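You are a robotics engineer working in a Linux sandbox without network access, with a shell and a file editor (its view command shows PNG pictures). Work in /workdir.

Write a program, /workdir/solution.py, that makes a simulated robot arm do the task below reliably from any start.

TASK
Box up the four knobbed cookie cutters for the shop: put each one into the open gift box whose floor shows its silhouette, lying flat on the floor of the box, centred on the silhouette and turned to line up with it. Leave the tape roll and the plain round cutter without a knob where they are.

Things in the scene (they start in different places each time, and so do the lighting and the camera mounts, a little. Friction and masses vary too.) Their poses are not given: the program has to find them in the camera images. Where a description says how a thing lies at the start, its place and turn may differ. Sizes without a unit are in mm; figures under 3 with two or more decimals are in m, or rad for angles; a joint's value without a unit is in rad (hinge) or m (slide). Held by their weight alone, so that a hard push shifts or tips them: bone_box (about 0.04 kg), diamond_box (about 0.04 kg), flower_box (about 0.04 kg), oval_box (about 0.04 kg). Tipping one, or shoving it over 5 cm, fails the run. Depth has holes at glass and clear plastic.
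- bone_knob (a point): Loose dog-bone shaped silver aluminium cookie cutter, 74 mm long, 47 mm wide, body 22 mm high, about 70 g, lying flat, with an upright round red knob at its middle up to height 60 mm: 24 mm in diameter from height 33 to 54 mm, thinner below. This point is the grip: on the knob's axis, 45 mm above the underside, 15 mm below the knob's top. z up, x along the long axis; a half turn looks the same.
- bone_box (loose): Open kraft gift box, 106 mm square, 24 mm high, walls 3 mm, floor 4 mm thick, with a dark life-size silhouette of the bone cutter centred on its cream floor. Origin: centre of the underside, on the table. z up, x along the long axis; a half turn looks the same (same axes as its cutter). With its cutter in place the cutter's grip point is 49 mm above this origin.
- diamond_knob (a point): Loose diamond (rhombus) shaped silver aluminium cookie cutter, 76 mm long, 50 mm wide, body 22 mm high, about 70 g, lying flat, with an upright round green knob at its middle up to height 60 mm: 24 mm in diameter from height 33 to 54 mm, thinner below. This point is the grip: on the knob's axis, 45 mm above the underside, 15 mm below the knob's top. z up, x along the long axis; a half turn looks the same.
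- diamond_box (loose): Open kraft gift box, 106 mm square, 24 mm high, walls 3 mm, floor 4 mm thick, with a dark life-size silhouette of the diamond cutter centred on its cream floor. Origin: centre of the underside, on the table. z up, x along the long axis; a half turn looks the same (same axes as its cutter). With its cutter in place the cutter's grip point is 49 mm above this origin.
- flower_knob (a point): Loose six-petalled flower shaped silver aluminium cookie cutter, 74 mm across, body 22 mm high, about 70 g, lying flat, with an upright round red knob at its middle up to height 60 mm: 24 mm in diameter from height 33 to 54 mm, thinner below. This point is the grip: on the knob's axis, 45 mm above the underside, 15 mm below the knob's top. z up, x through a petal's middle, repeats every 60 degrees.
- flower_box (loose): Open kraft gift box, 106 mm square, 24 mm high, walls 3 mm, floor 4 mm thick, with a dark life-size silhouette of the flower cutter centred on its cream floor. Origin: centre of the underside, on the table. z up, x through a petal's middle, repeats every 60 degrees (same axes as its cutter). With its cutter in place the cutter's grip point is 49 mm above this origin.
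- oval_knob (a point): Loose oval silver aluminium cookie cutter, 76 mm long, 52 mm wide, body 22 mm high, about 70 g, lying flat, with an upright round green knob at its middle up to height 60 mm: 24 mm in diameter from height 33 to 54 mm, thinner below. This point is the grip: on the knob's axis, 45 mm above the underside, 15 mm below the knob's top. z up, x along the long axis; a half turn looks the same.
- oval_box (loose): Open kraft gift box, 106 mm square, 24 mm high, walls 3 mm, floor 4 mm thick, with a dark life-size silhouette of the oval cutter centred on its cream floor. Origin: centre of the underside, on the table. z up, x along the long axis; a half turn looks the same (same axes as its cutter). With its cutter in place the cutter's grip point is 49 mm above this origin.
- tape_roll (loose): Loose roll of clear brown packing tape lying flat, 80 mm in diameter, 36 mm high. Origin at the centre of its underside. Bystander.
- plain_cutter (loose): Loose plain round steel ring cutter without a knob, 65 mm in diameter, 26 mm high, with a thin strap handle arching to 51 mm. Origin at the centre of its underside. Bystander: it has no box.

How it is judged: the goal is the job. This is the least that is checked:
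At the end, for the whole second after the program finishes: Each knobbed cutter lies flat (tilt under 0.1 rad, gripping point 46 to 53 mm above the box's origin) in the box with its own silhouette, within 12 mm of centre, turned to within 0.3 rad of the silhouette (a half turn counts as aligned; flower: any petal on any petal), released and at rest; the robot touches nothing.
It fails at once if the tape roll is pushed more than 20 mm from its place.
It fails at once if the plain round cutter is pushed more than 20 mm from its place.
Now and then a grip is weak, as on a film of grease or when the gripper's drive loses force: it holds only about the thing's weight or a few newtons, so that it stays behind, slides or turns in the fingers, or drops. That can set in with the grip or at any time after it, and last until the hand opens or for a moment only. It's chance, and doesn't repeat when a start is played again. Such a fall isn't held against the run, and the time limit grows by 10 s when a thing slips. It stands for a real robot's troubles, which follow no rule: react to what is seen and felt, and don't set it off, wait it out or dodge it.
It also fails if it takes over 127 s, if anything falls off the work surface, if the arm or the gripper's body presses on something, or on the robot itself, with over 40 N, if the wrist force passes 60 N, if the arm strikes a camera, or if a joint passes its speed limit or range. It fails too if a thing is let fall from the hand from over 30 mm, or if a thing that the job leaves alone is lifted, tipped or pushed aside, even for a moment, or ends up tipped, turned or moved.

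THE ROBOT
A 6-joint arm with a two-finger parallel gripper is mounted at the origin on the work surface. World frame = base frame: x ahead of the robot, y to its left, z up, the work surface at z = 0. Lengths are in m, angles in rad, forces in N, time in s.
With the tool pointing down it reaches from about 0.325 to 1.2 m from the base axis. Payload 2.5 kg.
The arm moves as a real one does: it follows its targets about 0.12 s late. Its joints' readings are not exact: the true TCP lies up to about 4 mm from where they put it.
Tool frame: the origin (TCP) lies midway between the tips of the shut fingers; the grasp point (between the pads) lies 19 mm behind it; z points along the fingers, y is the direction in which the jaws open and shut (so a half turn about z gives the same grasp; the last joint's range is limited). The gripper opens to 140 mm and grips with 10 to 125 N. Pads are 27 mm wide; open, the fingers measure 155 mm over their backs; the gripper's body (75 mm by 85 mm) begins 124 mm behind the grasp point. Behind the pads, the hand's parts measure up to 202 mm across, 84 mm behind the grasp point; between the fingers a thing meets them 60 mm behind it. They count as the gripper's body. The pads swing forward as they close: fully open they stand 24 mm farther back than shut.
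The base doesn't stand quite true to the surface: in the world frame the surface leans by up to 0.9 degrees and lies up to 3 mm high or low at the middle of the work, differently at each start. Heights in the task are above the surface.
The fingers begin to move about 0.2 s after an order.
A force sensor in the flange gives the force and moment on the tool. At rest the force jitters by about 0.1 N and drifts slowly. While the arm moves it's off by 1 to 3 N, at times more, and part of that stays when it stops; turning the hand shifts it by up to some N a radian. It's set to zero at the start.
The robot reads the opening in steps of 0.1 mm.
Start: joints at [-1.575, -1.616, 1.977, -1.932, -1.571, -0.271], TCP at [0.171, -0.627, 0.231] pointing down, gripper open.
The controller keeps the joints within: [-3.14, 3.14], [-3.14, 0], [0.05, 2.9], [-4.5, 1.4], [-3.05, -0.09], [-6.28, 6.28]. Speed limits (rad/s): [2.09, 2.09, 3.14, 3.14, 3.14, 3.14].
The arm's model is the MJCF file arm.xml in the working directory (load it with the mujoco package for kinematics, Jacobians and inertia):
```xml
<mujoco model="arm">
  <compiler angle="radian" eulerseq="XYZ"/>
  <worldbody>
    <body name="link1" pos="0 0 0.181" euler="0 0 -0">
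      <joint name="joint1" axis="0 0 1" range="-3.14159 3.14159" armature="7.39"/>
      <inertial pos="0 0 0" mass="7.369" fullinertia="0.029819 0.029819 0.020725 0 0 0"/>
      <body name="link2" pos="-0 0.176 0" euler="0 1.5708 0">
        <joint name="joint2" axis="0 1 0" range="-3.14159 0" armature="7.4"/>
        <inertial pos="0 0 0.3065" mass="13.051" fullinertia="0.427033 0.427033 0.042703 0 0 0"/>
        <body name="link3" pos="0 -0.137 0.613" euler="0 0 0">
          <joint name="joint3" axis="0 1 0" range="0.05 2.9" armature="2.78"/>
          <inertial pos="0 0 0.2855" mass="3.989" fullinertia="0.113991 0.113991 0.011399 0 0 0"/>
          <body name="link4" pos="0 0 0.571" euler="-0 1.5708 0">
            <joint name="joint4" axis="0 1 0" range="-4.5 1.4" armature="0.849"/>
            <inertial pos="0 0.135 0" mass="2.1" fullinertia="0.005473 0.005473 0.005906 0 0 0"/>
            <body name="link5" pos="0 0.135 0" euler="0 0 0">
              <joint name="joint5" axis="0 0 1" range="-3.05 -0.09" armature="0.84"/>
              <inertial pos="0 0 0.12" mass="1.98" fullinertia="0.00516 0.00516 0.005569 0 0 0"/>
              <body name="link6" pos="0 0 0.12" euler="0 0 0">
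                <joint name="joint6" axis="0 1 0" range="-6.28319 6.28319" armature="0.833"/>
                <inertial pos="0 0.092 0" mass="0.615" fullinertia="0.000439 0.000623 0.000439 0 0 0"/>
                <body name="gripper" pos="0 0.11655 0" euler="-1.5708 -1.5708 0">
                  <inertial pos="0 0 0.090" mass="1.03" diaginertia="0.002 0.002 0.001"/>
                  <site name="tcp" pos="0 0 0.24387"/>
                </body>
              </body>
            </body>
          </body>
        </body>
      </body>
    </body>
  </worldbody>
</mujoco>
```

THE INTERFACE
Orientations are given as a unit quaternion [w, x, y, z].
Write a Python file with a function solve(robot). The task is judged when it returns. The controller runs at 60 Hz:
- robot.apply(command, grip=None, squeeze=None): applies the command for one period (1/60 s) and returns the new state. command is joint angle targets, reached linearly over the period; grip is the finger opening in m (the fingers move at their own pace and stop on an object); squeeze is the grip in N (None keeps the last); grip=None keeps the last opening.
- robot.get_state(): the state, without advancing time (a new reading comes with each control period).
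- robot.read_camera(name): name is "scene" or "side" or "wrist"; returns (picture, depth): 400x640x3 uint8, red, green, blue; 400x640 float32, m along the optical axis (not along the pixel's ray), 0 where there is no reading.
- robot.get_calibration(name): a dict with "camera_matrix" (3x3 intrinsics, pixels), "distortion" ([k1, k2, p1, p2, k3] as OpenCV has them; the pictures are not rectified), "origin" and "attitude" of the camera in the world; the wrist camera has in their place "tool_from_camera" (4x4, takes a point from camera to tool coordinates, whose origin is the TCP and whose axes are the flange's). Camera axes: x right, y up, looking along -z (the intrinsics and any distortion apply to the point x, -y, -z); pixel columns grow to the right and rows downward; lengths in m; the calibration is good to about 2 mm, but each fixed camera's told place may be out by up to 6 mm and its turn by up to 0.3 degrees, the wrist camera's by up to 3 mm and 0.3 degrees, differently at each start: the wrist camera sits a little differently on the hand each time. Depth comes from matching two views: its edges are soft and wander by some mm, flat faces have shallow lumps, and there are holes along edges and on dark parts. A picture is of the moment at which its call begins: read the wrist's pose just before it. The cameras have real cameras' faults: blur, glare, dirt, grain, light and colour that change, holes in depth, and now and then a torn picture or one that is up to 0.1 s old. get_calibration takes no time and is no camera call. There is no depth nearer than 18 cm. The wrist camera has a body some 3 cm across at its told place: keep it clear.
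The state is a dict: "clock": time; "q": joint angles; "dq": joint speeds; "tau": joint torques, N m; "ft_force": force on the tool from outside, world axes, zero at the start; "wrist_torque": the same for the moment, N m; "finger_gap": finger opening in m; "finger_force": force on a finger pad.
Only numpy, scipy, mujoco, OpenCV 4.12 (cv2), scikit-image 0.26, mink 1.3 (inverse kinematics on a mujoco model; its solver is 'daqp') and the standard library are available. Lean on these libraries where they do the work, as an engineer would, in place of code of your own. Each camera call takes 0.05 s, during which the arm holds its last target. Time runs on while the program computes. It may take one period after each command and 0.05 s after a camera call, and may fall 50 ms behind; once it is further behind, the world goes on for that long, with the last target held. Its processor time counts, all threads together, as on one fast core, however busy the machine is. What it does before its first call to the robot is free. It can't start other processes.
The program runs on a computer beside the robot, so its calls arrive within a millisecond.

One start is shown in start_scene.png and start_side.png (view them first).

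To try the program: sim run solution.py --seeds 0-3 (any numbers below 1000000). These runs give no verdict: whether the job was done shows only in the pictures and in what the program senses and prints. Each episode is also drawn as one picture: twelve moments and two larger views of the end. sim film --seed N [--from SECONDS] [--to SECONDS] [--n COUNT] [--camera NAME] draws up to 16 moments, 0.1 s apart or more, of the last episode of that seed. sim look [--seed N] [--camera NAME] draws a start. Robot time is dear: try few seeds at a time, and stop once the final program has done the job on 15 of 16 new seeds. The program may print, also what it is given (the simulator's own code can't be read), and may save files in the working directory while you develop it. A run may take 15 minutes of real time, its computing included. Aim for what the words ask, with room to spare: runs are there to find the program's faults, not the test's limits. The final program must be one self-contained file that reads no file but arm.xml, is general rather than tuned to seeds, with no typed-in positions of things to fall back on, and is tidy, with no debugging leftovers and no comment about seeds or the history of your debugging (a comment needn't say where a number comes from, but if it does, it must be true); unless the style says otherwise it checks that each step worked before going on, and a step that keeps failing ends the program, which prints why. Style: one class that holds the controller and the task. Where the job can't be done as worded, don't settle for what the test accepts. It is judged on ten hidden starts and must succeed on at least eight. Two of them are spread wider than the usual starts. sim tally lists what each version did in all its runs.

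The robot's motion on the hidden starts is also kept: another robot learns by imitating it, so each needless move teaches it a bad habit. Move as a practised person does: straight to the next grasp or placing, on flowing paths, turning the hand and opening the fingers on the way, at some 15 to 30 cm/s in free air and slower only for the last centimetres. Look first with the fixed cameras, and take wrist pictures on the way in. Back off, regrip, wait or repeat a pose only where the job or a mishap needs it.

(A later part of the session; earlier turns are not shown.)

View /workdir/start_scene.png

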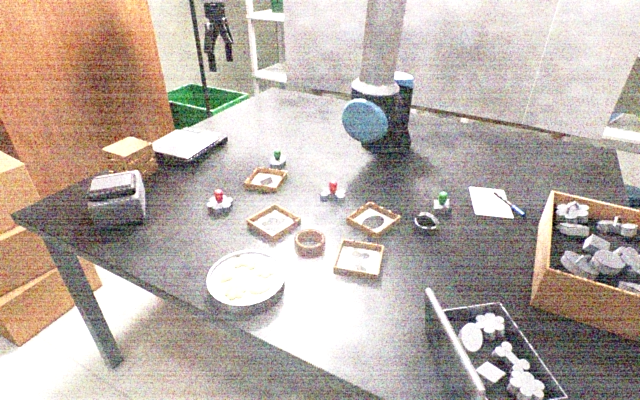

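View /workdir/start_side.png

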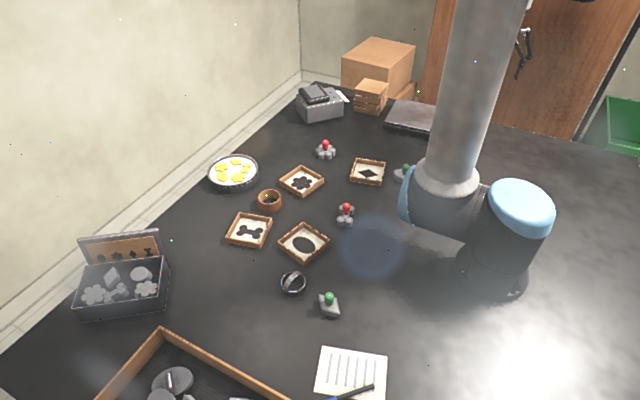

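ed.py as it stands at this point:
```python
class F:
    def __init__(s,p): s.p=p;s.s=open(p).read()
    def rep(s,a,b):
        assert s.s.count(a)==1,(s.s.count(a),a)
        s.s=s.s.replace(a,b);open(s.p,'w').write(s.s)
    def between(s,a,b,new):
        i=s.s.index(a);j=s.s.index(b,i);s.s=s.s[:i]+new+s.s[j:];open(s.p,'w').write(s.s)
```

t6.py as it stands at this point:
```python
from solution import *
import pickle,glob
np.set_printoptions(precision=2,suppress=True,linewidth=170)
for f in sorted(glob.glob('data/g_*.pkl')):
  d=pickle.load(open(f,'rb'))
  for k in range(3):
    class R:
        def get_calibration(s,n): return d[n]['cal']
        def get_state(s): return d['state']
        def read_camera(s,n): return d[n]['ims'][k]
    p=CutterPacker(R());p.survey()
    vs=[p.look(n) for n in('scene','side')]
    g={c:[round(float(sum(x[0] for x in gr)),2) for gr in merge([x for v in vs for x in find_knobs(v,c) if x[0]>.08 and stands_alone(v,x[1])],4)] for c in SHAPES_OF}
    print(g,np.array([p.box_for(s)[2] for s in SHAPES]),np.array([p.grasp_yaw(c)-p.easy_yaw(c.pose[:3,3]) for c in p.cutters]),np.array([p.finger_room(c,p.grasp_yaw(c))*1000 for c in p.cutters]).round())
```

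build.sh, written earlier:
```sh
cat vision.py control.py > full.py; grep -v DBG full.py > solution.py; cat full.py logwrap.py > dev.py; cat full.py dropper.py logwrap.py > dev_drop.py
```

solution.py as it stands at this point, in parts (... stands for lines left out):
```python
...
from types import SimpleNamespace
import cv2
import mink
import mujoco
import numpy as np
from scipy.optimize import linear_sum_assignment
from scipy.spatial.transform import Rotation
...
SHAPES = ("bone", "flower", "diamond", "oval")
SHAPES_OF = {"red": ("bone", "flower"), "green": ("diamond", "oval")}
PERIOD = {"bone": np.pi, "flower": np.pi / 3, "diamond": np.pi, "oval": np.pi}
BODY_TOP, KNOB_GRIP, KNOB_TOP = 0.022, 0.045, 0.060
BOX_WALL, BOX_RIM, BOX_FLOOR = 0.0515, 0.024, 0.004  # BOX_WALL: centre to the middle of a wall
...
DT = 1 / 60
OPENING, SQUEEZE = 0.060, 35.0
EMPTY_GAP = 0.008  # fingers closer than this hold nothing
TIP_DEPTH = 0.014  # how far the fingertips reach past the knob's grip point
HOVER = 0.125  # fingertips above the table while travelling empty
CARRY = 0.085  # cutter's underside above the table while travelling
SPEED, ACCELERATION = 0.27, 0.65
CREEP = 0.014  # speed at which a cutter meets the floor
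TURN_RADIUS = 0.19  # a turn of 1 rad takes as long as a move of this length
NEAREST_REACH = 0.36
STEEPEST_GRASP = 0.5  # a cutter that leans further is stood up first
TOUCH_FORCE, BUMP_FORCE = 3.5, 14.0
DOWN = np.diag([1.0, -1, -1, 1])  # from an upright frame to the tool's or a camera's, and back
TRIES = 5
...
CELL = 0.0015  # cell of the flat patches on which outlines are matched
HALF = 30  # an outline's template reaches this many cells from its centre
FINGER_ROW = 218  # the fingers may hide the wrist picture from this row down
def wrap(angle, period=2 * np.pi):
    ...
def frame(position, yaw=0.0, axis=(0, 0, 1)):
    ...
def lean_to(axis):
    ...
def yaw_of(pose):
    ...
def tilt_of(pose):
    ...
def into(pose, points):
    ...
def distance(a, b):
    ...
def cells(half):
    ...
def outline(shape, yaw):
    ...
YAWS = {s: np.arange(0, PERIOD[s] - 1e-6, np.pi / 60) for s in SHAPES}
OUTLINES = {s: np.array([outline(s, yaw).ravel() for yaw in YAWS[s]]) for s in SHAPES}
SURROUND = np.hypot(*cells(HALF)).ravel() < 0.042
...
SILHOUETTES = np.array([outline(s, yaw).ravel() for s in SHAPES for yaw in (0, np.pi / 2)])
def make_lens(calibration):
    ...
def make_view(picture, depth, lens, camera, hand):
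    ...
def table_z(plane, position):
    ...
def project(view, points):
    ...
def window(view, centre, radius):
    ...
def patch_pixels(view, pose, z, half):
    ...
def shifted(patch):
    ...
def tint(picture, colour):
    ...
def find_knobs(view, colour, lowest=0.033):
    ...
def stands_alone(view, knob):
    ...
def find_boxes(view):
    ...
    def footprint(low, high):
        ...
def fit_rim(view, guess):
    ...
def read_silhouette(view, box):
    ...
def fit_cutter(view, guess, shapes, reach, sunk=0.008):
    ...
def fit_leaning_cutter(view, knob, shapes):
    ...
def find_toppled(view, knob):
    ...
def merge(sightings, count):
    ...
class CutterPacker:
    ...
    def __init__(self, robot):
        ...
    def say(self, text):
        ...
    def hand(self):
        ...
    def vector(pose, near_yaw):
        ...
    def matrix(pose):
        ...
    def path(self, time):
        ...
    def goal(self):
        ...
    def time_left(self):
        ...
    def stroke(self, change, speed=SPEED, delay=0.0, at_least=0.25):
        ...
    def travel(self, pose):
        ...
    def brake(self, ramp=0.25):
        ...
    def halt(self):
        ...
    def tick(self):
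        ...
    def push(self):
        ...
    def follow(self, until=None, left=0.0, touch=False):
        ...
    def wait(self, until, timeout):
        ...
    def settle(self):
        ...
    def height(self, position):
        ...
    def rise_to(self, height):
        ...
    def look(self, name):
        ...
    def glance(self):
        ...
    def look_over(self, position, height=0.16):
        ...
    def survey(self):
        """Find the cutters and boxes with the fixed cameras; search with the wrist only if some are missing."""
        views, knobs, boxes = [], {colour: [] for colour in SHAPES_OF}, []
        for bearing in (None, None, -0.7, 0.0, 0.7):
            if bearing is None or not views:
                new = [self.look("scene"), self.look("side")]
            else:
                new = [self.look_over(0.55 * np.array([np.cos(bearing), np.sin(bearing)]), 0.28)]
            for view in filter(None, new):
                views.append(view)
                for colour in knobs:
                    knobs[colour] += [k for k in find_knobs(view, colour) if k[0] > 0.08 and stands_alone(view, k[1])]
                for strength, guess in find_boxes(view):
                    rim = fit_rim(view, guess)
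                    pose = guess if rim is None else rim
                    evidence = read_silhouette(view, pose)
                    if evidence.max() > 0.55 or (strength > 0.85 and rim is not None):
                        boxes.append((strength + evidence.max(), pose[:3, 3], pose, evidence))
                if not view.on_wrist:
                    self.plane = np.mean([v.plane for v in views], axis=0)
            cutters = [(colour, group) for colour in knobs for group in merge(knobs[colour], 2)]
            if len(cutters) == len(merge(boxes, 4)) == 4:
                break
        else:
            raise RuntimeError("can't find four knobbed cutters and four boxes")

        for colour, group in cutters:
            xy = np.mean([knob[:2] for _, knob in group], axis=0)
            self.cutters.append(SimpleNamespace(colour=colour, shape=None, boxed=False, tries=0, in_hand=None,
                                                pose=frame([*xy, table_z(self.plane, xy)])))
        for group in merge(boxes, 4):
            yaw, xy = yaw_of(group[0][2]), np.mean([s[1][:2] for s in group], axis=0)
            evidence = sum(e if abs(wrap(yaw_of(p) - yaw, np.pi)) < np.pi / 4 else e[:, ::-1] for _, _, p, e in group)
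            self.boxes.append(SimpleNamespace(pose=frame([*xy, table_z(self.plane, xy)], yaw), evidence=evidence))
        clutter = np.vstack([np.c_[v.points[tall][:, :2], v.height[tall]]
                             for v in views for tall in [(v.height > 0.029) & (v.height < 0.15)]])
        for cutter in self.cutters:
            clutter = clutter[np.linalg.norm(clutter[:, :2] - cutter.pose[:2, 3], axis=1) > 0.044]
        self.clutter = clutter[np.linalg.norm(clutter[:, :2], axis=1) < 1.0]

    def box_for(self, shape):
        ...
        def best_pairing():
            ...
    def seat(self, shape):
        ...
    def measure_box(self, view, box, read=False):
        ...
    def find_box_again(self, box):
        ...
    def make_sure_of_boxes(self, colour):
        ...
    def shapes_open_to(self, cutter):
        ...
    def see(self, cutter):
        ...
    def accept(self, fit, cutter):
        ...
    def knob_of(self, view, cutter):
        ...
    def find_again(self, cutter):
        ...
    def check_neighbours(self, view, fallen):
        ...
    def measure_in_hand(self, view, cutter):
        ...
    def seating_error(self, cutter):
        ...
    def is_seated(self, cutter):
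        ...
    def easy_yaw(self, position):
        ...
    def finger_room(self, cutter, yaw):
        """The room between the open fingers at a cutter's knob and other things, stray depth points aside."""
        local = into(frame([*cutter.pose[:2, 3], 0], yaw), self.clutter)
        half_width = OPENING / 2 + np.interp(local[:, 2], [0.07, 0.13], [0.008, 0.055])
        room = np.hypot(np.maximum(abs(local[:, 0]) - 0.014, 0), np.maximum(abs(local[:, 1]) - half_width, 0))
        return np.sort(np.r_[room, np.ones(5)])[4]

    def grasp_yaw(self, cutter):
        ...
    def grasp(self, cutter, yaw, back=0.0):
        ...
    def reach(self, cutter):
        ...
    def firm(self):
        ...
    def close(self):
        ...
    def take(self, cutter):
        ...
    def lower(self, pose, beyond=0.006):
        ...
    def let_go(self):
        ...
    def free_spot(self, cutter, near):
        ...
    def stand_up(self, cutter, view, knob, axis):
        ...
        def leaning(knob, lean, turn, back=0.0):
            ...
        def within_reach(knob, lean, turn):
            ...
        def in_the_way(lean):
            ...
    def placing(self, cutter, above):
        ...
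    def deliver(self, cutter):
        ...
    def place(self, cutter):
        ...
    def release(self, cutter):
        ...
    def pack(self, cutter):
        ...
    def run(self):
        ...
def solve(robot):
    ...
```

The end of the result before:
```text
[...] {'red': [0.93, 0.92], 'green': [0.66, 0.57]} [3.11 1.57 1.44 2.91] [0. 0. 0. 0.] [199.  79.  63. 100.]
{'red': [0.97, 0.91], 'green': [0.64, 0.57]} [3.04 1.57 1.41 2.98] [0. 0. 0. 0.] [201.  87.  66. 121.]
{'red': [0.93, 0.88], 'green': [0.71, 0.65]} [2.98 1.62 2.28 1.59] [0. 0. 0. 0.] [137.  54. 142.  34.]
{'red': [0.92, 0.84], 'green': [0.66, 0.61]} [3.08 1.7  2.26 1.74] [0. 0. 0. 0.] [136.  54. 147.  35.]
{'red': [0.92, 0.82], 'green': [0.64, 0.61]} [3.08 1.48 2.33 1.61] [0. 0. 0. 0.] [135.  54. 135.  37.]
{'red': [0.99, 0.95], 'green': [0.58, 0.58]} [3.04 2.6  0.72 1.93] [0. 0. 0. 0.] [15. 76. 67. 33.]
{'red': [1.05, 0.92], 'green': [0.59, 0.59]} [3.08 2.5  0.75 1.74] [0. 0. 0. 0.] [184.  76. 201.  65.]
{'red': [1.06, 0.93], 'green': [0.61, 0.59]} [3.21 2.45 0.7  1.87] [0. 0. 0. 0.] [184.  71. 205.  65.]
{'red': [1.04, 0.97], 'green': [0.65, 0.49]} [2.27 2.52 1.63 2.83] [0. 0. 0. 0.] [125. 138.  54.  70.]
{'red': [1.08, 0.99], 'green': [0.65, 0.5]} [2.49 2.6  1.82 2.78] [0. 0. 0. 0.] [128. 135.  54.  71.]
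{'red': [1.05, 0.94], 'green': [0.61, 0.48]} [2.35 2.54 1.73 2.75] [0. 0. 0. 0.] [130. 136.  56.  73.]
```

```bash
cd /workdir; python - <<'E'
from ed import F
c=F('control.py');v=F('vision.py')
c.rep("(v.height > 0.029) &","(v.height > 0.026) &")
c.rep("axis=1) > 0.044]","axis=1) > 0.046]")
c.rep("        local = into(frame([*cutter.pose[:2, 3], 0], yaw), self.clutter)\n",
'''        ring = 0.012 * np.array([[np.cos(a), np.sin(a), 0] for a in np.arange(0, 2 * np.pi, 0.2)])
        knobs = [ring + [*other.pose[:2, 3], KNOB_TOP] for other in self.cutters if other is not cutter]
        local = into(frame([*cutter.pose[:2, 3], 0], yaw), np.vstack([self.clutter, *knobs]))
''')
E
sh build.sh; OMP_NUM_THREADS=1 python t6.py | cut -d']' -f4- | awk 'NR%3==1';  sed -n '/^# -* controller and task/,$p' solution.py; awk 'length>120' solution.py
```

```text
 [0. 0. 0. 0.] [79. 48. 91. 32.]
 [0. 0. 0. 0.] [66. 60. 25. 37.]
 [0. 0. 0. 0.] [ 14. 107.  57. 158.]
 [0. 0. 0. 0.] [ 57.  46. 100.  90.]
 [0. 0. 0. 0.] [106. 114. 114. 110.]
 [0. 0. 0. 0.] [80. 80. 63. 77.]
 [0. 0. 0. 0.] [155.  74.  52.  73.]
 [0. 0. 0. 0.] [131.  54. 140.  34.]
 [0. 0. 0. 0.] [18. 63. 61. 33.]
 [0. 0. 0. 0.] [121. 131.  48.  63.]
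# ---------------------------------------------------------------- controller and task

class CutterPacker:
    """Moves the arm and packs the cutters.

    A hand pose is the vector (x, y, z, yaw, lean about x, lean about y). The commanded pose is
    self.anchor plus the progress of the strokes under way.
    """

    def __init__(self, robot):
        model = mujoco.MjModel.from_xml_path("arm.xml")
        self.commanded, self.measured = mink.Configuration(model), mink.Configuration(model)
        self.ik_task = mink.FrameTask("tcp", "site", position_cost=1.0, orientation_cost=0.5, lm_damping=1e-3)
        self.ik_limits = [mink.ConfigurationLimit(model),
                          mink.VelocityLimit(model, {f"joint{i}": 1.6 if i < 3 else 2.4 for i in range(1, 7)})]
        self.robot = robot
        self.calibration = {name: robot.get_calibration(name) for name in ("scene", "side", "wrist")}
        self.lens = {name: make_lens(calibration) for name, calibration in self.calibration.items()}
        self.state = robot.get_state()
        self.commanded.update(self.state["q"])
        self.anchor, self.strokes, self.time = self.vector(self.hand(), 0.0), [], 0.0
        self.grip, self.holding = OPENING, False
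        self.forces, self.recent_hands = [np.array(self.state["ft_force"])], []
        self.table_seen = []  # (place, how far above self.plane the wrist camera saw the table there)
        self.cutters, self.boxes, self.plane, self.clutter = [], [], None, None

    def say(self, text):
        print(f"[{self.state['clock']:5.1f} s] {text}")

    # ------------------------------------------------------------ motion

    def hand(self):
        """The measured pose of the hand: at the fingertips, z pointing back up the fingers."""
        self.measured.update(self.state["q"])
        return self.measured.get_transform_frame_to_world("tcp", "site").as_matrix() @ DOWN

    @staticmethod
    def vector(pose, near_yaw):
        yaw = near_yaw + wrap(yaw_of(pose) - near_yaw)
        return np.array([*pose[:3, 3], yaw, *lean_to(pose[:3, 2])[:2]])

    @staticmethod
    def matrix(pose):
        return frame(pose[:3], pose[3], Rotation.from_rotvec([*pose[4:], 0]).apply([0, 0, 1]))

    def path(self, time):
        """The commanded pose at a time: each stroke speeds up and slows down along a cosine."""
        pose = self.anchor.copy()
        for start, duration, ramp, change in self.strokes:
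            up, down = np.clip([time - start, time - start - duration + ramp], 0, ramp)
            cruise = np.clip(time - start, ramp, duration) - ramp
            eased = (up - down - ramp / np.pi * (np.sin(np.pi * up / ramp) - np.sin(np.pi * down / ramp))) / 2
            pose += change * (eased + cruise) / (duration - ramp)
        return pose

    def goal(self):
        return self.anchor + sum(change for *_, change in self.strokes)

    def time_left(self):
        return max((start + duration - self.time for start, duration, *_ in self.strokes), default=0.0)

    def stroke(self, change, speed=SPEED, delay=0.0, at_least=0.25):
        """Add a stroke to the path; returns its duration."""
        change = np.r_[change, np.zeros(6 - len(change))]
        length = max(np.linalg.norm(change[:3]), TURN_RADIUS * np.linalg.norm(change[3:]))
        ramp = max(min(speed / ACCELERATION, np.sqrt(length / ACCELERATION)), 0.125)
        duration = max(length / speed + ramp, 2 * ramp, at_least)
        self.strokes.append((self.time + delay, duration, ramp, change))
        return duration

    def travel(self, pose):
        """Head for a hand pose (vector) on a straight line, bowed where that would graze the base."""
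        start = self.goal()
        duration = self.stroke(pose - start)
        line = np.linspace(start[:2], pose[:2], 21)
        reach = np.linalg.norm(line, axis=1)
        shortfall = min(NEAREST_REACH, reach[0], reach[-1]) - reach.min()
        if shortfall > 0.002:
            bow = np.r_[1.2 * shortfall * line[reach.argmin()] / reach.min(), np.zeros(4)]
            self.strokes += [(self.time + delay, duration / 2, duration / 4, change)
                             for delay, change in ((0, bow), (duration / 2, -bow))]

    def brake(self, ramp=0.25):
        """Give up the strokes under way and come smoothly to rest."""
        pose = self.path(self.time)
        change = (pose - self.path(self.time - DT)) / DT * ramp
        self.anchor, self.strokes = pose - change / 2, [(self.time - ramp, 2 * ramp, ramp, change)]

    def halt(self):
        """Stop where the arm really is, so that its lag doesn't press on."""
        self.anchor, self.strokes = self.vector(self.hand(), self.goal()[3]), []

    def tick(self):
        self.time += DT
        while self.strokes and self.strokes[0][0] + self.strokes[0][1] <= self.time:
            self.anchor = self.anchor + self.strokes.pop(0)[3]
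        self.ik_task.set_target(mink.SE3.from_matrix(self.matrix(self.path(self.time)) @ DOWN))
        velocity = mink.solve_ik(self.commanded, [self.ik_task], DT, "daqp", damping=1e-8, limits=self.ik_limits)
        self.commanded.integrate_inplace(velocity, DT)
        if np.linalg.norm(self.ik_task.compute_error(self.commanded)[:3]) > 0.04:
            raise RuntimeError("the arm can't reach the pose that is needed")
        self.recent_hands = [self.hand()] + self.recent_hands[:6]
        self.state = self.robot.apply(self.commanded.q, grip=self.grip, squeeze=SQUEEZE)
        self.forces = self.forces[-23:] + [np.array(self.state["ft_force"])]

    def push(self):
        """How much the force on the hand has just changed; slow drift and jitter drop out."""
        return np.mean(self.forces[-2:], axis=0) - np.median(self.forces[:16], axis=0)

    def follow(self, until=None, left=0.0, touch=False):
        """Run the path until a condition holds or little of it is left.

        Returns None, or what cut it short: "lost" (the cutter), "bump" or "touch".
        """
        while not (until and until()) and self.time_left() > left:
            self.tick()
            if self.holding and self.state["finger_gap"] < EMPTY_GAP:
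                self.brake()
                return "lost"
            push = self.push()
            if touch and push[2] > TOUCH_FORCE:
                self.halt()
                return "touch"
            if self.time > 0.5 and (push[2] > BUMP_FORCE or np.linalg.norm(push) > 1.6 * BUMP_FORCE):
                self.halt()
                return "bump"
        return None

    def wait(self, until, timeout):
        for _ in range(round(timeout / DT)):
            if until():
                return True
            self.tick()
        return False

    def settle(self):
        self.wait(lambda: self.time_left() <= 0 and abs(self.state["dq"]).max() < 0.02, self.time_left() + 0.6)

    def height(self, position):
        return position[2] - table_z(self.plane, position)

    def rise_to(self, height):
        """Back out along the fingers until the fingertips are at least this high."""
        goal, axis = self.goal(), self.hand()[:3, 2]
        if self.height(goal) < height:
            self.stroke(axis / axis[2] * (height - self.height(goal)))

    # ------------------------------------------------------------ looking

    def look(self, name):
        """A view from a fixed camera; None if the picture is of no use."""
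        calibration = self.calibration[name]
        camera = frame(calibration["origin"])
        camera[:3, :3] = Rotation.from_quat(calibration["attitude"], scalar_first=True).as_matrix()
        return make_view(*self.robot.read_camera(name), self.lens[name], camera, None)

    def glance(self):
        """A view from the wrist camera. An old picture shows the table out of place and is dated back."""
        self.state = self.robot.get_state()
        hands = [self.hand()] + self.recent_hands
        images = self.robot.read_camera("wrist")
        mount = DOWN @ np.array(self.calibration["wrist"]["tool_from_camera"])
        view = make_view(*images, self.lens["wrist"], hands[0] @ mount, hands[0])
        if view is None:
            return None
        here = hands[0][:3, 3]
        offset = table_z(view.plane - self.plane, here)
        if not self.table_seen:  # heights from the hand's own camera are the ones that count
            self.plane = self.plane + [0, 0, offset]
            for thing in self.cutters + self.boxes:
                thing.pose[2, 3] += offset
            self.table_seen, offset = [(here, 0.0)], 0.0
        there, expected = min(self.table_seen, key=lambda seen: distance(seen[0], here))
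        offsets = offset + np.array([hand[2, 3] - here[2] for hand in hands])
        errors = abs(offsets - expected)
        age = errors.argmin() if errors[0] > 0.0025 + 0.008 * distance(there, here) else 0
        self.table_seen.append((here, offsets[age]))
        return make_view(*images, self.lens["wrist"], hands[age] @ mount, hands[age]) if age else view

    def look_over(self, position, height=0.16):
        """Stop with a place in full view of the wrist camera, just ahead of the fingers."""
        self.rise_to(HOVER)
        self.follow(left=0.25)
        yaw = self.easy_yaw(position)
        xy = position[:2] - 0.045 * np.array([np.cos(yaw), np.sin(yaw)])
        xy *= max(1, NEAREST_REACH / np.linalg.norm(xy))
        self.travel(np.array([*xy, table_z(self.plane, xy) + height, yaw, 0, 0]))
        self.follow()
        self.settle()
        return self.glance()

    def survey(self):
        """Find the cutters and boxes with the fixed cameras; search with the wrist only if some are missing."""
        views, knobs, boxes = [], {colour: [] for colour in SHAPES_OF}, []
        for bearing in (None, None, -0.7, 0.0, 0.7):
            if bearing is None or not views:
                new = [self.look("scene"), self.look("side")]
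            else:
                new = [self.look_over(0.55 * np.array([np.cos(bearing), np.sin(bearing)]), 0.28)]
            for view in filter(None, new):
                views.append(view)
                for colour in knobs:
                    knobs[colour] += [k for k in find_knobs(view, colour) if k[0] > 0.08 and stands_alone(view, k[1])]
                for strength, guess in find_boxes(view):
                    rim = fit_rim(view, guess)
                    pose = guess if rim is None else rim
                    evidence = read_silhouette(view, pose)
                    if evidence.max() > 0.55 or (strength > 0.85 and rim is not None):
                        boxes.append((strength + evidence.max(), pose[:3, 3], pose, evidence))
                if not view.on_wrist:
                    self.plane = np.mean([v.plane for v in views], axis=0)
            cutters = [(colour, group) for colour in knobs for group in merge(knobs[colour], 2)]
            if len(cutters) == len(merge(boxes, 4)) == 4:
                break
        else:
            raise RuntimeError("can't find four knobbed cutters and four boxes")

        for colour, group in cutters:
            xy = np.mean([knob[:2] for _, knob in group], axis=0)
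            self.cutters.append(SimpleNamespace(colour=colour, shape=None, boxed=False, tries=0, in_hand=None,
                                                pose=frame([*xy, table_z(self.plane, xy)])))
        for group in merge(boxes, 4):
            yaw, xy = yaw_of(group[0][2]), np.mean([s[1][:2] for s in group], axis=0)
            evidence = sum(e if abs(wrap(yaw_of(p) - yaw, np.pi)) < np.pi / 4 else e[:, ::-1] for _, _, p, e in group)
            self.boxes.append(SimpleNamespace(pose=frame([*xy, table_z(self.plane, xy)], yaw), evidence=evidence))
        clutter = np.vstack([np.c_[v.points[tall][:, :2], v.height[tall]]
                             for v in views for tall in [(v.height > 0.026) & (v.height < 0.15)]])
        for cutter in self.cutters:
            clutter = clutter[np.linalg.norm(clutter[:, :2] - cutter.pose[:2, 3], axis=1) > 0.046]
        self.clutter = clutter[np.linalg.norm(clutter[:, :2], axis=1) < 1.0]

    def box_for(self, shape):
        """The box that best goes with a shape, its silhouette's turn in it, and the lead of that reading."""
        evidence, row = np.array([box.evidence for box in self.boxes]), SHAPES.index(shape)

        def best_pairing():
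            scores = evidence.max(axis=2).T
            rows, columns = linear_sum_assignment(scores, maximize=True)
            return columns[row], scores[rows, columns].sum()

        index, total = best_pairing()
        turn = evidence[index, row].argmax()
        evidence[index, row, turn] = -100
        return self.boxes[index], turn * np.pi / 2, total - best_pairing()[1]

    def seat(self, shape):
        """The pose in which a cutter lies on its silhouette."""
        box, turn, _ = self.box_for(shape)
        return box.pose @ frame([0, 0, BOX_FLOOR], turn)

    def measure_box(self, view, box, read=False):
        pose = view and fit_rim(view, box.pose)
        if pose is None:
            return False
        box.pose = pose
        if read and all(distance(c.pose[:3, 3], pose[:3, 3]) > 0.07 for c in self.cutters):
            box.evidence = box.evidence + read_silhouette(view, pose)
        return True

    def find_box_again(self, box):
        """Find a box that has been knocked out of its place."""
        view = self.look_over(box.pose[:3, 3] + 0.04 * self.hand()[:3, 0])
        for _, guess in find_boxes(view) if view else []:
            if distance(guess[:3, 3], box.pose[:3, 3]) < 0.07:
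                box.pose = frame(guess[:3, 3], yaw_of(box.pose) + wrap(yaw_of(guess) - yaw_of(box.pose), np.pi / 2))
                break
        self.measure_box(view, box)

    def make_sure_of_boxes(self, colour):
        """Have a close look at a box only if the pictures so far leave its silhouette in doubt."""
        for shape in SHAPES_OF[colour]:
            for attempt in range(TRIES + 1):
                box, _, lead = self.box_for(shape)
                if lead > 0.3:
                    break
                if attempt == TRIES:
                    raise RuntimeError(f"can't make out the {shape} silhouette")
                self.say(f"having a closer look for the {shape} silhouette")
                self.measure_box(self.look_over(box.pose[:3, 3] + [0, 0.04 * attempt * (-1) ** attempt, 0]), box, True)

    def shapes_open_to(self, cutter):
        taken = [other.shape for other in self.cutters if other is not cutter]
        return [shape for shape in SHAPES_OF[cutter.colour] if shape not in taken]

    def see(self, cutter):
        """Refine a cutter's pose with the wrist camera; the view in which it was seen well, or None."""
< truncated lines 297-340 >
...oppled = find_toppled(view, knob)
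            if toppled:
                self.stand_up(cutter, view, *toppled)
            view = self.look_over(cutter.pose[:3, 3] if toppled or knob is None else knob, 0.14 + 0.01 * attempt)
        raise RuntimeError(f"can't find the {cutter.shape or cutter.colour} cutter in a pose that can be gripped")

    def check_neighbours(self, view, fallen):
        """A falling cutter may have knocked boxes, or cutters that were already packed."""
        for box in self.boxes:
            self.measure_box(view, box)
        for other in self.cutters:
            if other is not fallen and other.boxed and distance(other.pose[:3, 3], fallen.pose[:3, 3]) < 0.1:
                fit = fit_cutter(view, other.pose, [other.shape], reach=8)
                other.boxed = self.accept(fit, other) and self.is_seated(other)

    def measure_in_hand(self, view, cutter):
        """Note how the cutter now sits in the fingers; returns how far it is seen to have slid."""
        expected = view and view.hand @ cutter.in_hand
        fit = view and fit_cutter(view, expected, [cutter.shape], reach=4, sunk=0.03)
        if not fit or fit.quality < 0.7:
            return 0.0
        moved = np.linalg.inv(expected) @ fit.pose
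        turn = wrap(yaw_of(moved), PERIOD[cutter.shape])
        # Only part of the outline shows, so a small turn or lean is more likely the measurement's own.
        if abs(turn) < 0.15 and tilt_of(moved) < 0.1:
            moved = frame(moved[:3, 3])
        cutter.in_hand = cutter.in_hand @ moved
        return -moved[2, 3]

    def seating_error(self, cutter):
        """How far a cutter is from lying on its silhouette: aside, up, turn and tilt."""
        error = np.linalg.inv(self.seat(cutter.shape)) @ cutter.pose
        return np.abs([np.hypot(*error[:2, 3]), error[2, 3], wrap(yaw_of(error), PERIOD[cutter.shape]), tilt_of(error)])

    def is_seated(self, cutter):
        return (self.seating_error(cutter) < [0.007, 0.003, 0.2, 0.08]).all()

    # ------------------------------------------------------------ the task

    def easy_yaw(self, position):
        """The hand's yaw at a place if the wrist stays as it is, within a comfortable range."""
        goal = self.goal()
        return np.arctan2(position[1], position[0]) + np.clip(goal[3] - np.arctan2(goal[1], goal[0]), -2.0, 2.0)

    def finger_room(self, cutter, yaw):
        """The room between the open fingers at a cutter's knob and other things, stray depth points aside."""
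        ring = 0.012 * np.array([[np.cos(a), np.sin(a), 0] for a in np.arange(0, 2 * np.pi, 0.2)])
        knobs = [ring + [*other.pose[:2, 3], KNOB_TOP] for other in self.cutters if other is not cutter]
        local = into(frame([*cutter.pose[:2, 3], 0], yaw), np.vstack([self.clutter, *knobs]))
        half_width = OPENING / 2 + np.interp(local[:, 2], [0.07, 0.13], [0.008, 0.055])
        room = np.hypot(np.maximum(abs(local[:, 0]) - 0.014, 0), np.maximum(abs(local[:, 1]) - half_width, 0))
        return np.sort(np.r_[room, np.ones(5)])[4]

    def grasp_yaw(self, cutter):
        """A round knob can be gripped from any side: turn the wrist only as far as the neighbours demand."""
        easy = self.easy_yaw(cutter.pose[:3, 3])
        return max(easy + np.arange(-6, 7) * np.pi / 12,
                   key=lambda yaw: min(self.finger_room(cutter, yaw), 0.012) - 0.005 * abs(yaw - easy))

    def grasp(self, cutter, yaw, back=0.0):
        """The hand pose (vector) that grips a cutter's knob, or stands back from that along the fingers."""
        axis = cutter.pose[:3, 2] if tilt_of(cutter.pose) > 0.1 else np.array([0, 0, 1.0])
        grip = (cutter.pose @ [0, 0, KNOB_GRIP, 1])[:3]
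        return np.array([*(grip + (back - TIP_DEPTH) * axis), yaw, *lean_to(axis)[:2]])

    def reach(self, cutter):
        """Bring the open fingers round the knob, measuring the cutter on the way down."""
        yaw, over_knob = self.grasp_yaw(cutter), KNOB_TOP - KNOB_GRIP + TIP_DEPTH + 0.012
        self.travel(self.grasp(cutter, yaw, HOVER - KNOB_GRIP + TIP_DEPTH))
        if self.follow(left=0.28):
            return False
        if not self.table_seen:
            self.glance()  # taken in level flight, it is the yardstick for later pictures
        duration = self.stroke(self.grasp(cutter, yaw, over_knob) - self.goal())
        if self.follow(left=duration / 2):
            return False
        view = self.see(cutter)
        if view is None:
            return False
        for box in self.boxes:
            self.measure_box(view, box, read=True)
        if self.is_seated(cutter):
            cutter.boxed = True
            return True
        correction = self.grasp(cutter, yaw, over_knob) - self.goal()
        self.stroke(correction)
        if np.linalg.norm(correction * [1, 1, 1, 0, 0.05, 0.05]) > 0.012:
            self.follow(left=0.15)
        self.stroke(self.grasp(cutter, yaw) - self.goal())
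        return self.follow(left=0.12) is None

    def firm(self):
        return 0.015 < self.state["finger_gap"] < 0.032 and self.state["finger_force"] > 0.5 * SQUEEZE

    def close(self):
        """Shut the fingers on a knob, afresh if the grip feels slack; returns whether it is firm."""
        for _ in range(2):
            self.grip = 0.0
            if self.wait(self.firm, 0.7):
                for _ in range(3):  # the jolt of the closing jaws is no bump
                    self.tick()
                self.forces, self.holding = self.forces[-1:], True
                return True
            missed = self.state["finger_gap"] < EMPTY_GAP
            self.let_go()
            if missed:
                break
        return False

    def take(self, cutter):
        """Close on the knob and lift; a grip that gives way is put back and made anew. Returns whether it holds."""
        at_knob = self.goal()
        for _ in range(3):
            if not self.close():
                return False
            cutter.in_hand = np.linalg.inv(self.hand()) @ cutter.pose
            cutter.in_hand[1, 3] = 0  # the jaws centre the knob
            self.stroke([0, 0, max(CARRY - self.height(cutter.pose[:3, 3]), 0.055)])
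            if self.follow(lambda: self.hand()[2, 3] > at_knob[2] + 0.028 or not self.firm()) == "lost":
                return False
            slid = self.measure_in_hand(self.glance(), cutter) if self.firm() else 0.0
            if self.firm() and slid < 0.003:
                return True
            self.say("the grip is giving way")
            self.brake(0.15)
            if self.lower(at_knob + [0, 0, slid, 0, 0, 0], beyond=0.001) == "lost":
                return False
            self.let_go()
            self.stroke(at_knob - self.goal())
            self.follow(left=0.12)
        return False

    def lower(self, pose, beyond=0.006):
        """Go down to a hand pose (vector), the last bit slowly and a little beyond, until the cutter stands."""
        duration = self.stroke(pose + [0, 0, 0.004, 0, 0, 0] - self.goal())
        creeping = self.stroke([0, 0, -0.004 - beyond], CREEP, delay=duration - 0.15)
        return self.follow(left=creeping - 0.1) or self.follow(touch=True)

    def let_go(self):
        self.grip, self.holding = OPENING, False
        if not self.wait(lambda: self.state["finger_gap"] > 0.03, 2.0):
            raise RuntimeError("the fingers don't open")

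    def free_spot(self, cutter, near):
        """A clear place on the table close to near."""
        spots = near[:2] + np.mgrid[-12:13, -12:13].reshape(2, -1).T * 0.02
        spots = spots[abs(np.linalg.norm(spots, axis=1) - 0.57) < 0.18]
        things = [(box.pose[:2, 3], 0.075) for box in self.boxes] + [(point[:2], 0.0) for point in self.clutter[::20]]
        things += [(other.pose[:2, 3], 0.04) for other in self.cutters if other is not cutter]
        room = np.min([np.linalg.norm(spots - xy, axis=1) - radius for xy, radius in things], axis=0)
        return spots[np.argmax(np.minimum(room, 0.07) - 0.05 * np.linalg.norm(spots - near[:2], axis=1))]

    def stand_up(self, cutter, view, knob, axis):
        """Grip a toppled cutter's knob from the side, swing it upright and leave it on a clear spot."""
        self.say(f"standing the {cutter.shape or cutter.colour} cutter up")
        tilt, bearing = np.arccos(axis[2]), np.arctan2(axis[1], axis[0])
        yaw = self.goal()[3] + wrap(bearing - self.goal()[3], np.pi)

        def leaning(knob, lean, turn, back=0.0):
            along = np.array([np.sin(lean) * np.cos(bearing + turn), np.sin(lean) * np.sin(bearing + turn), np.cos(lean)])
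            return np.array([*(knob + (back - 0.006) * along), yaw + turn, *lean_to(along)[:2]])

        def within_reach(knob, lean, turn):
            return np.linalg.norm(leaning(knob, lean, turn, 0.36)[:2]) > NEAREST_REACH

        def in_the_way(lean):
            x, y, z = into(self.matrix(leaning(knob, lean, 0)), view.points[window(view, knob, 0.08)]).reshape(-1, 3).T
            return ((abs(x) < 0.017) & (abs(abs(y) - 0.023) < 0.008) & (z > -0.003) & (z < 0.06)).sum()

        knob = knob + [0, 0, max(0.018 - self.height(knob), 0)]
        lean = min((0.6, 0.45, 0.3, 0.15, 0.0),
                   key=lambda lean: (not within_reach(knob, lean, 0), in_the_way(lean) // 8))
        cutter.pose, self.grip = frame(knob), 0.04
        self.travel(leaning(knob, lean, 0, 0.08))
        if self.follow(left=0.2):
            return
        self.stroke(leaning(knob, lean, 0) - self.goal(), 0.05)
        if self.follow() or not self.close():
            return
        spot = self.free_spot(cutter, knob)
        spot, lean = np.array([*spot, table_z(self.plane, spot)]), max(lean - tilt, -0.8)
        turn = next(turn for turn in sorted(np.arange(-6, 7) * np.pi / 6, key=abs) if within_reach(spot, lean, turn))
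        self.stroke([0, 0, 0.11 - self.height(knob)])
        event = self.follow(left=0.2)
        if not event:
            self.travel(leaning(spot + [0, 0, 0.12], lean, turn))
            event = self.follow(left=0.15)
        if event != "lost":
            self.lower(leaning(spot + [0, 0, 0.064], lean, turn), beyond=0.03)
        cutter.pose = frame(self.hand()[:3, 3])
        self.let_go()

    def placing(self, cutter, above):
        """The hand pose (vector) with the least turn that holds the cutter above its silhouette."""
        seat, period, yaw = self.seat(cutter.shape), PERIOD[cutter.shape], self.goal()[3]
        poses = [self.vector(seat @ frame([0, 0, above], turn) @ np.linalg.inv(cutter.in_hand), yaw)
                 for turn in np.arange(0, 2 * np.pi - 1e-6, period)]
        bearing = np.arctan2(seat[1, 3], seat[0, 3])
        pose = min(poses, key=lambda p: abs(p[3] - yaw) + 0.15 * abs(p[3] - bearing))
        if np.linalg.norm(pose[4:]) < 0.1:  # a lean this small is the table's or the camera's
            pose[4:] = 0
        return pose

    def deliver(self, cutter):
        """Carry the cutter to its box and lower it to the floor; returns what cut the move short, if anything."""
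        over_rim = BOX_RIM - BOX_FLOOR + 0.014
        self.travel(self.placing(cutter, CARRY - BOX_FLOOR))
        if event := self.follow(left=0.28):
            return event
        duration = self.stroke(self.placing(cutter, over_rim) - self.goal())
        if event := self.follow(left=duration / 2):
            return event
        view = self.glance()
        self.measure_in_hand(view, cutter)
        box = self.box_for(cutter.shape)[0]
        if not self.measure_box(view, box) and not self.measure_box(self.glance(), box):
            return self.follow() or "unseen"
        correction = self.placing(cutter, over_rim) - self.goal()
        self.stroke(correction)
        if np.linalg.norm(correction * [1, 1, 1, 0.04, 0.04, 0.04]) > 0.008 and (event := self.follow(left=0.1)):
            return event
        event = self.lower(self.placing(cutter, 0.0))
        return event

    def place(self, cutter):
        """Stand the cutter in its box, going up and in again after a mishap; returns False if it was lost."""
        for _ in range(TRIES):
            event = self.deliver(cutter)
            cutter.pose = self.hand() @ cutter.in_hand
            if event == "lost":
                return False
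            if abs(into(self.seat(cutter.shape), cutter.pose[:3, 3])[2]) < 0.01:
                return True
            self.say(f"the {cutter.shape} box isn't where it was expected, or something is in the way")
            self.find_box_again(self.box_for(cutter.shape)[0])
        raise RuntimeError(f"can't get the {cutter.shape} cutter down into its box")

    def release(self, cutter):
        """Let go, and check on the way up how the cutter lies; returns whether it was seen."""
        self.let_go()
        self.rise_to(HOVER)
        self.follow(lambda: self.height(self.hand()[:3, 3]) > 0.078)
        view = self.see(cutter)
        if view:
            self.measure_box(view, self.box_for(cutter.shape)[0])
            cutter.boxed = self.is_seated(cutter)
        return view is not None

    def pack(self, cutter):
        """One try at a cutter; returns whether it is known afterwards how the cutter lies."""
        self.make_sure_of_boxes(cutter.colour)
        if not self.reach(cutter):
            self.say("the cutter isn't where it was expected")
            return False
        if cutter.boxed:
            self.rise_to(HOVER)
            self.follow(left=0.25)
            return True
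        if not self.take(cutter):
            self.say(f"the {cutter.shape} cutter isn't held well")
            return False
        if not self.place(cutter):
            self.say(f"lost the {cutter.shape} cutter on the way")
            return False
        return self.release(cutter)

    def run(self):
        self.survey()
        while loose := [cutter for cutter in self.cutters if not cutter.boxed]:
            cutter = min(loose, key=lambda c: distance(c.pose[:3, 3], self.goal()))
            cutter.tries += 1
            if cutter.tries > TRIES:
                raise RuntimeError(f"the {cutter.shape or cutter.colour} cutter isn't in its box after {TRIES} tries")
            if not self.pack(cutter):
                self.find_again(cutter)
                cutter.boxed = self.is_seated(cutter)
            if cutter.boxed:
                aside, _, turn, _ = self.seating_error(cutter)
                self.say(f"the {cutter.shape} cutter is in its box, {1000 * aside:.0f} mm and {turn:.2f} rad off")
        self.settle()


def solve(robot):
    packer = CutterPacker(robot)
    try:
        packer.run()
    except RuntimeError as reason:
        packer.say(f"giving up: {reason}")
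    face = local[(radius > 0.014) & (radius < 0.036) & (local[:, 2] > BODY_TOP - sunk) & (local[:, 2] < BODY_TOP + 0.007)]
            along = np.array([np.sin(lean) * np.cos(bearing + turn), np.sin(lean) * np.sin(bearing + turn), np.cos(lean)])
```

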